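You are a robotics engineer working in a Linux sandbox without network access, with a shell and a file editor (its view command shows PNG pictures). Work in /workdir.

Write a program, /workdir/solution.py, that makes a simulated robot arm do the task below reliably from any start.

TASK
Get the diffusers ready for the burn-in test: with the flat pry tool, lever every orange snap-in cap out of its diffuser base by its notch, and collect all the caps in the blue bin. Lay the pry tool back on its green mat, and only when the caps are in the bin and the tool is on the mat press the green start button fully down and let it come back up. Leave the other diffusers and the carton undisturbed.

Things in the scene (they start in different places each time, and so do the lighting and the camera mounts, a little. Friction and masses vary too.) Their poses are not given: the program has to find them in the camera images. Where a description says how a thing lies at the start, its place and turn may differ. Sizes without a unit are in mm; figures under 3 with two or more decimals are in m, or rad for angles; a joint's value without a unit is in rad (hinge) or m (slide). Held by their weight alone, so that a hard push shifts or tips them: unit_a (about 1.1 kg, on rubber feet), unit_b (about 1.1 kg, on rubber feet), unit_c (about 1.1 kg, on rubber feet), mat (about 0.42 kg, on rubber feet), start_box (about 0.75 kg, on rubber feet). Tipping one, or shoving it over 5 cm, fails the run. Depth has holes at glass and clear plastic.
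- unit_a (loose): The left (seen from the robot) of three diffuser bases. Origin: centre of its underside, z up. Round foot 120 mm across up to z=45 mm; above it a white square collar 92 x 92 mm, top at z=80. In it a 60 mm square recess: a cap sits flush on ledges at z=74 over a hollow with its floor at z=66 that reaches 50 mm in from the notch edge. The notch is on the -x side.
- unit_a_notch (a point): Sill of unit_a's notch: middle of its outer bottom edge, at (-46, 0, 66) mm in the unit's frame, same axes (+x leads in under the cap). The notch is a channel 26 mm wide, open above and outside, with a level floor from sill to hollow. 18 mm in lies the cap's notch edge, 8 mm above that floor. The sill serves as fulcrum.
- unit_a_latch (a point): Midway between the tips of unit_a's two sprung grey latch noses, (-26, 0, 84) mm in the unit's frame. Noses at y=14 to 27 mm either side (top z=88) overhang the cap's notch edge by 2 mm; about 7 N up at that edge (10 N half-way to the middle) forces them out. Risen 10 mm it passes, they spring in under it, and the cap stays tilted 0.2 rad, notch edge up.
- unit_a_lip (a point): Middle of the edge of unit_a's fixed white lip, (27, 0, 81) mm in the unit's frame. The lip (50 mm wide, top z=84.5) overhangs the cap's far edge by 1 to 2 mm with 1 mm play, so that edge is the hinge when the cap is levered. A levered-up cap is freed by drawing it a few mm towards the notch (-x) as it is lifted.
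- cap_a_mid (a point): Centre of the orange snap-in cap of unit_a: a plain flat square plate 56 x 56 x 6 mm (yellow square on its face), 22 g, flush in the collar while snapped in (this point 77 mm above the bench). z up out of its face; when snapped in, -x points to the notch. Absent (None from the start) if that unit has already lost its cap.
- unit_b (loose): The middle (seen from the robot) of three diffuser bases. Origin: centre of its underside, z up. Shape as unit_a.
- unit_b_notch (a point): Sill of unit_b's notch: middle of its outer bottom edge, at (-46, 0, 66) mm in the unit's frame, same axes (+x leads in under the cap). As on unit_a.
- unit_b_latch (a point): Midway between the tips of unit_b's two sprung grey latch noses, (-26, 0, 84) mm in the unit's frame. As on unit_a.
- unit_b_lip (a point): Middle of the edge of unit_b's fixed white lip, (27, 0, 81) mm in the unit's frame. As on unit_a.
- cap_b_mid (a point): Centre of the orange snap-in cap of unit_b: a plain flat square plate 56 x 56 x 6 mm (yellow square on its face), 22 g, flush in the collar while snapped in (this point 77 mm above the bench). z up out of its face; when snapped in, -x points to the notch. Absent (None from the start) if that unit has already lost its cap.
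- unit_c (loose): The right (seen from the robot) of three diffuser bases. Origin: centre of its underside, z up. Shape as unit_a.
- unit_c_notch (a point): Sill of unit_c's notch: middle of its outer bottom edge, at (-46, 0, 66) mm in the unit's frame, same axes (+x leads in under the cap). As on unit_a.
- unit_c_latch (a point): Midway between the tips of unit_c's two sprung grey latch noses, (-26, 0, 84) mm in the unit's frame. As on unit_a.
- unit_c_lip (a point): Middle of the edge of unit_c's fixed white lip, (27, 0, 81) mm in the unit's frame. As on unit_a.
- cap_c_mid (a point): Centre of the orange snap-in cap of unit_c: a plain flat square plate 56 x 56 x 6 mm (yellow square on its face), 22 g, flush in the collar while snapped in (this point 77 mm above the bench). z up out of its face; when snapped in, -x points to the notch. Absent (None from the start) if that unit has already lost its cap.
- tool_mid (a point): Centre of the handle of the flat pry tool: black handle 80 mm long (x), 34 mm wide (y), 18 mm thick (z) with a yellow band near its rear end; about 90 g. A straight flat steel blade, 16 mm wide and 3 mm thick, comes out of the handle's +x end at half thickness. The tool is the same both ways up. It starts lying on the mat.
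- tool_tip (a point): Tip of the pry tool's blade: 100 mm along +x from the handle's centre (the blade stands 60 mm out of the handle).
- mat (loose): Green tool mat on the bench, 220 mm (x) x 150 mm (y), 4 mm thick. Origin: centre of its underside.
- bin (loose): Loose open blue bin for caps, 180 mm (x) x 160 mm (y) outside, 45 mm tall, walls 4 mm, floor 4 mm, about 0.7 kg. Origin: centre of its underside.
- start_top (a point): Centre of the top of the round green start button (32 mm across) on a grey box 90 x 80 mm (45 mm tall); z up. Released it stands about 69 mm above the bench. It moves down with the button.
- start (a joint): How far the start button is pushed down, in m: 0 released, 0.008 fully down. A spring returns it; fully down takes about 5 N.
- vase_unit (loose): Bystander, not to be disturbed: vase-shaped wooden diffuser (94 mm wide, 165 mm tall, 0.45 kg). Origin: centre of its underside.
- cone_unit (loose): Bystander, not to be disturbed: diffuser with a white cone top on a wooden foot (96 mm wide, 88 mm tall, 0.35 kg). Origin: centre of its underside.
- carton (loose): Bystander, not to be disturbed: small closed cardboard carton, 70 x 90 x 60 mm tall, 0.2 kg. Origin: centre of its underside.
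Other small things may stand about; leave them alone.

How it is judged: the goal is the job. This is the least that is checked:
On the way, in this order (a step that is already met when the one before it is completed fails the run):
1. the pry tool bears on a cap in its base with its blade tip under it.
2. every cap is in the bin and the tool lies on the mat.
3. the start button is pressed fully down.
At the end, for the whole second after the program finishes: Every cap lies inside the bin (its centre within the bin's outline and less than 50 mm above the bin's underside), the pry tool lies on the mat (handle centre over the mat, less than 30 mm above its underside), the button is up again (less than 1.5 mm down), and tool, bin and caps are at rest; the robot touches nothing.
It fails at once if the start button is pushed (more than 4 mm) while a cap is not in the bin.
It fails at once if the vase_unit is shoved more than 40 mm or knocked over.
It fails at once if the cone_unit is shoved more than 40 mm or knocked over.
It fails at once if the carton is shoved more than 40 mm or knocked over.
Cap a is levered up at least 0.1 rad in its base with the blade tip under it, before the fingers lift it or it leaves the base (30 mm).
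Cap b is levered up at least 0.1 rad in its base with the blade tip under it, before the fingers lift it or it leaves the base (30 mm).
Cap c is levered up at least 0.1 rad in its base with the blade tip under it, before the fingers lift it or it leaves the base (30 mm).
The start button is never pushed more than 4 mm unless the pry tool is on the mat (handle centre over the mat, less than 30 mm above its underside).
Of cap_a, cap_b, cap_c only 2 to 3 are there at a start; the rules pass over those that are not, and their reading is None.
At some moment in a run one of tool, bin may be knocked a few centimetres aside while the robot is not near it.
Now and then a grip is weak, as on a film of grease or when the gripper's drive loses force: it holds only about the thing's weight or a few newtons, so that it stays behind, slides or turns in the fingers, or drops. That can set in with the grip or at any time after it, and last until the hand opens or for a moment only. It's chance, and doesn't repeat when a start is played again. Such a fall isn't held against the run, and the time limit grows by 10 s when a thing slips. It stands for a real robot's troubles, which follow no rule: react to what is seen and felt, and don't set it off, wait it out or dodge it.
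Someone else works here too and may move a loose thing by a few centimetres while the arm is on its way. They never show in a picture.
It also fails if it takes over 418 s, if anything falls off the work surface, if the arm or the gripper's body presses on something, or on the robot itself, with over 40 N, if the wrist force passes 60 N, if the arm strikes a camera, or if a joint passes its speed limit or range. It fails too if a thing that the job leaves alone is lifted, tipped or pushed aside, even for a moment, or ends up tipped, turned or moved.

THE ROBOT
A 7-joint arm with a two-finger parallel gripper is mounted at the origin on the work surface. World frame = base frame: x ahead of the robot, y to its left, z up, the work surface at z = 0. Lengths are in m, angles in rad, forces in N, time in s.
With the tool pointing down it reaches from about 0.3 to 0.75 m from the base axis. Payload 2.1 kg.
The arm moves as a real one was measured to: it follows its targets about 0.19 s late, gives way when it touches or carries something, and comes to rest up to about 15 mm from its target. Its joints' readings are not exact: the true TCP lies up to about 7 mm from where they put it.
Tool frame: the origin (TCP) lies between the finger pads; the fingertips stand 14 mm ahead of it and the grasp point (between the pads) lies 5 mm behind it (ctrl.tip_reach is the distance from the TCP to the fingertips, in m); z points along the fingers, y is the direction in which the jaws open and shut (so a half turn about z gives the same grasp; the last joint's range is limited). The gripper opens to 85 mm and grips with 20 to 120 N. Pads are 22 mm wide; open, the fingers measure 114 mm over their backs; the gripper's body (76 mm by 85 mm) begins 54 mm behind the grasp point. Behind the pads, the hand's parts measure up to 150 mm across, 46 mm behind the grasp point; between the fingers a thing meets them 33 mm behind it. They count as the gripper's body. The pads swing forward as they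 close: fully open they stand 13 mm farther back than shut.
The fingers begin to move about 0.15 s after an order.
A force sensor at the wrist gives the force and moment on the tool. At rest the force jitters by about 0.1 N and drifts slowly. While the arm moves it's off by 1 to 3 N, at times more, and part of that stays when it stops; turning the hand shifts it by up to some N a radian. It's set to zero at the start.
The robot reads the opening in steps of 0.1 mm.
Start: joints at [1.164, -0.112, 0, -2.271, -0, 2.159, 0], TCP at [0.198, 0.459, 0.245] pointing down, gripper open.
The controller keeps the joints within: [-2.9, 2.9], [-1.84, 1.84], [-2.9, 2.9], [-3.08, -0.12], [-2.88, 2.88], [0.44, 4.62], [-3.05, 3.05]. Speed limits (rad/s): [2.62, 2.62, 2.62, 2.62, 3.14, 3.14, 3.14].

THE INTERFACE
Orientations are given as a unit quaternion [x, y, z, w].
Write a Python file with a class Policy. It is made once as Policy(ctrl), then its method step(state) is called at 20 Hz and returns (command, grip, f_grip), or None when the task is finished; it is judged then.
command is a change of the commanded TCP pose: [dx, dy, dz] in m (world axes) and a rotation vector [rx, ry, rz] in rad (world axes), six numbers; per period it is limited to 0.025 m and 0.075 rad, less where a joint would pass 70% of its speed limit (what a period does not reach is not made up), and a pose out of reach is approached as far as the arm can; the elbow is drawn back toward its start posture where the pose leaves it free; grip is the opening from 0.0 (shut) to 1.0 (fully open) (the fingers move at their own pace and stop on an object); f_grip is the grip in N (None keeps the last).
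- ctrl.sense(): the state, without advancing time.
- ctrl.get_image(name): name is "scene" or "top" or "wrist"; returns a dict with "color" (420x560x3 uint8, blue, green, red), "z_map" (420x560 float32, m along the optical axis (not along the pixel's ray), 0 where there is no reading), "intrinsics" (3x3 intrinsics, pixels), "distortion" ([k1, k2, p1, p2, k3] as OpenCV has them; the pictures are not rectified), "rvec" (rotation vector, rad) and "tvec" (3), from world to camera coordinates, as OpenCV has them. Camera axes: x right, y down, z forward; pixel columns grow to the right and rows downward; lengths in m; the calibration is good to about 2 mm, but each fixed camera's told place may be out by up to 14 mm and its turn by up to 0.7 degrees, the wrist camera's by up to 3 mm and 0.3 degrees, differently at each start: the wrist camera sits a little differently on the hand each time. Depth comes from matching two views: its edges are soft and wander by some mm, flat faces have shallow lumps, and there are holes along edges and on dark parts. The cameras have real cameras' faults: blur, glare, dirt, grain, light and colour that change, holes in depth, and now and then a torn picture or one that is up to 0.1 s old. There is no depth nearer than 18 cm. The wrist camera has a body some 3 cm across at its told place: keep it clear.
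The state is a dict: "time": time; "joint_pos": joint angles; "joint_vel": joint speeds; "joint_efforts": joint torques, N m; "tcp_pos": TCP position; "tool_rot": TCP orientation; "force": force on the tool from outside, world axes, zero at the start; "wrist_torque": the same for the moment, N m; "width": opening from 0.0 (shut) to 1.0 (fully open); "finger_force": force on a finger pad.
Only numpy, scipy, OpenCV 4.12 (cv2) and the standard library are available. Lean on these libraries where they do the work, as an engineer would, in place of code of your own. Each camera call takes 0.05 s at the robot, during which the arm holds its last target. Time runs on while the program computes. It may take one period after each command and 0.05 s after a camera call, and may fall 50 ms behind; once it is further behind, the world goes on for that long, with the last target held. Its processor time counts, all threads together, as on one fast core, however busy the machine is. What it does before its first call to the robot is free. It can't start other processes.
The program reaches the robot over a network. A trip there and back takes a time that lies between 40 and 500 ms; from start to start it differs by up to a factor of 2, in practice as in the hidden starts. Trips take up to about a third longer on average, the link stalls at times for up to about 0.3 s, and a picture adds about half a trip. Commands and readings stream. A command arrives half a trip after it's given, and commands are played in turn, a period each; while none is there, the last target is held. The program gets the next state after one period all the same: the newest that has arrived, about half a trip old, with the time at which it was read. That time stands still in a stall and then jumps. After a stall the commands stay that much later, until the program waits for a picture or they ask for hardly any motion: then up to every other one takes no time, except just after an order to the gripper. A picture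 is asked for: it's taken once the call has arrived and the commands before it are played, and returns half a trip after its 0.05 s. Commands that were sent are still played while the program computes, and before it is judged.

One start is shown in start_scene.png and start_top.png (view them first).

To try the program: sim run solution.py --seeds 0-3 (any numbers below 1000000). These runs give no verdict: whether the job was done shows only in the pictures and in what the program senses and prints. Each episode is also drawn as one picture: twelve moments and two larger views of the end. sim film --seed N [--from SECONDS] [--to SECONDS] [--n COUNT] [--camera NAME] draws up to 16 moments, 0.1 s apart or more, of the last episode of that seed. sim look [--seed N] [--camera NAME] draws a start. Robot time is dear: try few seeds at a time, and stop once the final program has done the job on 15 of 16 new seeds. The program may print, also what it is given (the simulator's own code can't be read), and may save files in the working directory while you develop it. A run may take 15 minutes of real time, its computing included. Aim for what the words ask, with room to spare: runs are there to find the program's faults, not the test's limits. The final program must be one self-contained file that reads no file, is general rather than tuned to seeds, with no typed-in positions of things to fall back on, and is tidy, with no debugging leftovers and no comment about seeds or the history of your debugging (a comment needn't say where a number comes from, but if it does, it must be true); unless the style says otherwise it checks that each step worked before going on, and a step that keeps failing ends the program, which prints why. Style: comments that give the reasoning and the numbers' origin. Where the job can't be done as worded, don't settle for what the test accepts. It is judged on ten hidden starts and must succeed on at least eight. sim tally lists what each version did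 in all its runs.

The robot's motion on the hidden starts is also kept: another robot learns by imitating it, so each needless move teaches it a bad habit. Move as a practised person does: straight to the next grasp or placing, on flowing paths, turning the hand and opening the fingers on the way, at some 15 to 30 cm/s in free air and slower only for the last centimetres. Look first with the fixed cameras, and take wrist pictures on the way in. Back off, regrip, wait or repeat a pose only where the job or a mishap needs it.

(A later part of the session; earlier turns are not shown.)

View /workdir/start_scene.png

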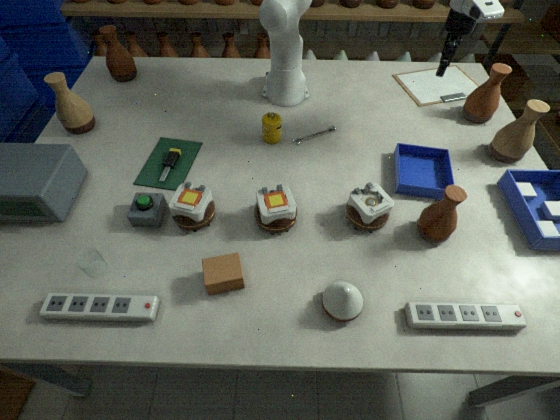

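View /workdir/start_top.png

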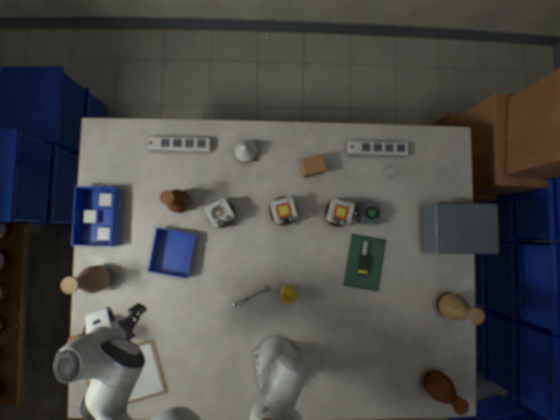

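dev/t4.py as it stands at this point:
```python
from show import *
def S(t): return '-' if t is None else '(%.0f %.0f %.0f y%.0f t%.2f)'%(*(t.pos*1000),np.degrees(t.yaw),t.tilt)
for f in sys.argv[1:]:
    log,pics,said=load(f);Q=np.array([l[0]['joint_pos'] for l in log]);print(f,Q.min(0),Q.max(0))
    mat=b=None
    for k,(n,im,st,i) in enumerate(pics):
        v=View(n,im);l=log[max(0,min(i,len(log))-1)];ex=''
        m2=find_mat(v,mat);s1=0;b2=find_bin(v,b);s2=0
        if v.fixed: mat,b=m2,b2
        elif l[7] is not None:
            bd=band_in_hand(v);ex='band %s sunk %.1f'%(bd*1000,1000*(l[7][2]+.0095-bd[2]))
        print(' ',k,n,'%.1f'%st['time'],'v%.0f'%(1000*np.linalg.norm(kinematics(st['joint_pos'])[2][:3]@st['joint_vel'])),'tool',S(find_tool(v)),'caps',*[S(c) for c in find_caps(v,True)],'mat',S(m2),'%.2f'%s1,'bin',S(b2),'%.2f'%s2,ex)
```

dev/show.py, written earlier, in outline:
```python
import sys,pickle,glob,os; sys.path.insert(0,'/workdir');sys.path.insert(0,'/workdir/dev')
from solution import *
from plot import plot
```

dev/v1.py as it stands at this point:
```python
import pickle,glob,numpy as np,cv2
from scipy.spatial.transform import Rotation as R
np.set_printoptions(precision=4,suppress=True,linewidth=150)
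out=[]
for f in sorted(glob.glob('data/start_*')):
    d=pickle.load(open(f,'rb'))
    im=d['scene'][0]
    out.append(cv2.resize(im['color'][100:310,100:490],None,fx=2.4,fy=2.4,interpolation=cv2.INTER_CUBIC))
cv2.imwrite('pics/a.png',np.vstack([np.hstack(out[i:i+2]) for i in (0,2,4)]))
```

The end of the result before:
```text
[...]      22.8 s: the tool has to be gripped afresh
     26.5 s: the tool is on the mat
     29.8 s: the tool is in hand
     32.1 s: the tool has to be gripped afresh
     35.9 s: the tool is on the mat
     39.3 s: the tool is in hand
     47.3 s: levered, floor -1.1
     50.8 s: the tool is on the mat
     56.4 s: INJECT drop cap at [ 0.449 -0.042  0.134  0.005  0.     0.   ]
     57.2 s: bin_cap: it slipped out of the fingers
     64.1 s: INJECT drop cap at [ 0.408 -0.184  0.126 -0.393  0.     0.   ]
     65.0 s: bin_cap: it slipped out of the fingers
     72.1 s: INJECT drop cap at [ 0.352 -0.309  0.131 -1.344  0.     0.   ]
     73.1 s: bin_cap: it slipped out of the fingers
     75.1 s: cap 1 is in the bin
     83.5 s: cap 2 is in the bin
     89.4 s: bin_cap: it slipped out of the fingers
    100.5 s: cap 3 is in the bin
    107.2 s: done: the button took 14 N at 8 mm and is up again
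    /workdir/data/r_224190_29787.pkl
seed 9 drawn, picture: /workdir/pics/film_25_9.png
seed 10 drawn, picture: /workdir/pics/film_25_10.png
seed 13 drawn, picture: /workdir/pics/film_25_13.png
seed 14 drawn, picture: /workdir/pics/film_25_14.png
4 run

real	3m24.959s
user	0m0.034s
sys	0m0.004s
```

```bash
cd /workdir; python3 dev/t4.py 29785 29787 | grep "band\|^2" | sed 's/tool.*band/band/' | cut -c1-120; cat > dev/t8.py <<'E'
from show import *
o=[]
for f,k in (('29785',3),('29785',4),('29785',5),('29785',7),('29787',4),('29787',7),('29787',10),('13690',10)):
    log,pics,said=load(f);o.append(cv2.resize(pics[k][1]['color'][140:370,160:310],None,fx=3,fy=3,interpolation=cv2.INTER_CUBIC))
cv2.imwrite('pics/a.png',np.vstack([np.hstack(o[:4]),np.hstack(o[4:])]))
E
python3 dev/t8.py
```

View /workdir/pics/a.png

```text
29785 [-0.8271 -0.4227 -0.6164 -2.7139 -0.2215  2.159  -0.7993] [ 1.164   0.4286  0.2132 -2.1501  0.4123  3.2983  0.2183
  3 wrist 9.8 v2 band [-37.4219   1.7819   1.1755] sunk -0.9
  4 wrist 17.6 v1 band [-48.2399   0.8463  44.5341] sunk -44.3
  5 wrist 19.8 v6 band [-37.7238   1.9924   2.3086] sunk -2.1
  7 wrist 27.8 v0 band [-48.1252   0.844   45.7774] sunk -43.7
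  8 wrist 29.8 v6 band [-36.6866   2.0397   2.17  ] sunk -0.1
  10 wrist 37.4 v1 band [-46.7856   0.9605  40.6359] sunk -38.3
  11 wrist 39.4 v29 band [-36.7542   2.0413   2.2214] sunk 0.1
  13 wrist 47.2 v1 band [-47.9791   1.0218  45.8527] sunk -43.2
  14 wrist 49.3 v2 band [-36.6239   2.3621   2.9607] sunk -0.3
  16 wrist 56.9 v1 band [-47.6765   0.8616  45.0913] sunk -42.5
  17 wrist 59.1 v2 band [-36.3177   2.0576   2.523 ] sunk 0.1
  19 wrist 66.8 v1 band [-47.1656   0.9194  42.5123] sunk -40.0
  20 wrist 69.0 v11 band [-36.692    2.0565   2.4624] sunk 0.0
29787 [-0.6751 -0.1256 -0.7857 -2.7072 -0.6321  2.159  -0.8697] [ 1.164   0.5616  0.2443 -1.754   0.1993  3.3573  0.8999
  2 wrist 8.5 v6 band [-40.2882   1.1551   2.5635] sunk -1.1
  3 wrist 15.6 v2 band [-39.7865   1.2777   0.8214] sunk 0.7
  4 wrist 22.8 v5 band [-34.9662  -0.2036  14.0102] sunk -12.5
  5 wrist 24.9 v23 band [-36.0051   0.18    17.1244] sunk -15.6
  7 wrist 32.1 v4 band [-39.3934   1.1526   2.0829] sunk 0.1
  8 wrist 34.2 v21 band [-40.0119   1.0373   4.2184] sunk -2.0
  10 wrist 41.6 v5 band [-39.5393   1.4126   1.9473] sunk 0.3
  11 wrist 49.1 v14 band [-39.9771   1.2077   3.6851] sunk -1.4
```

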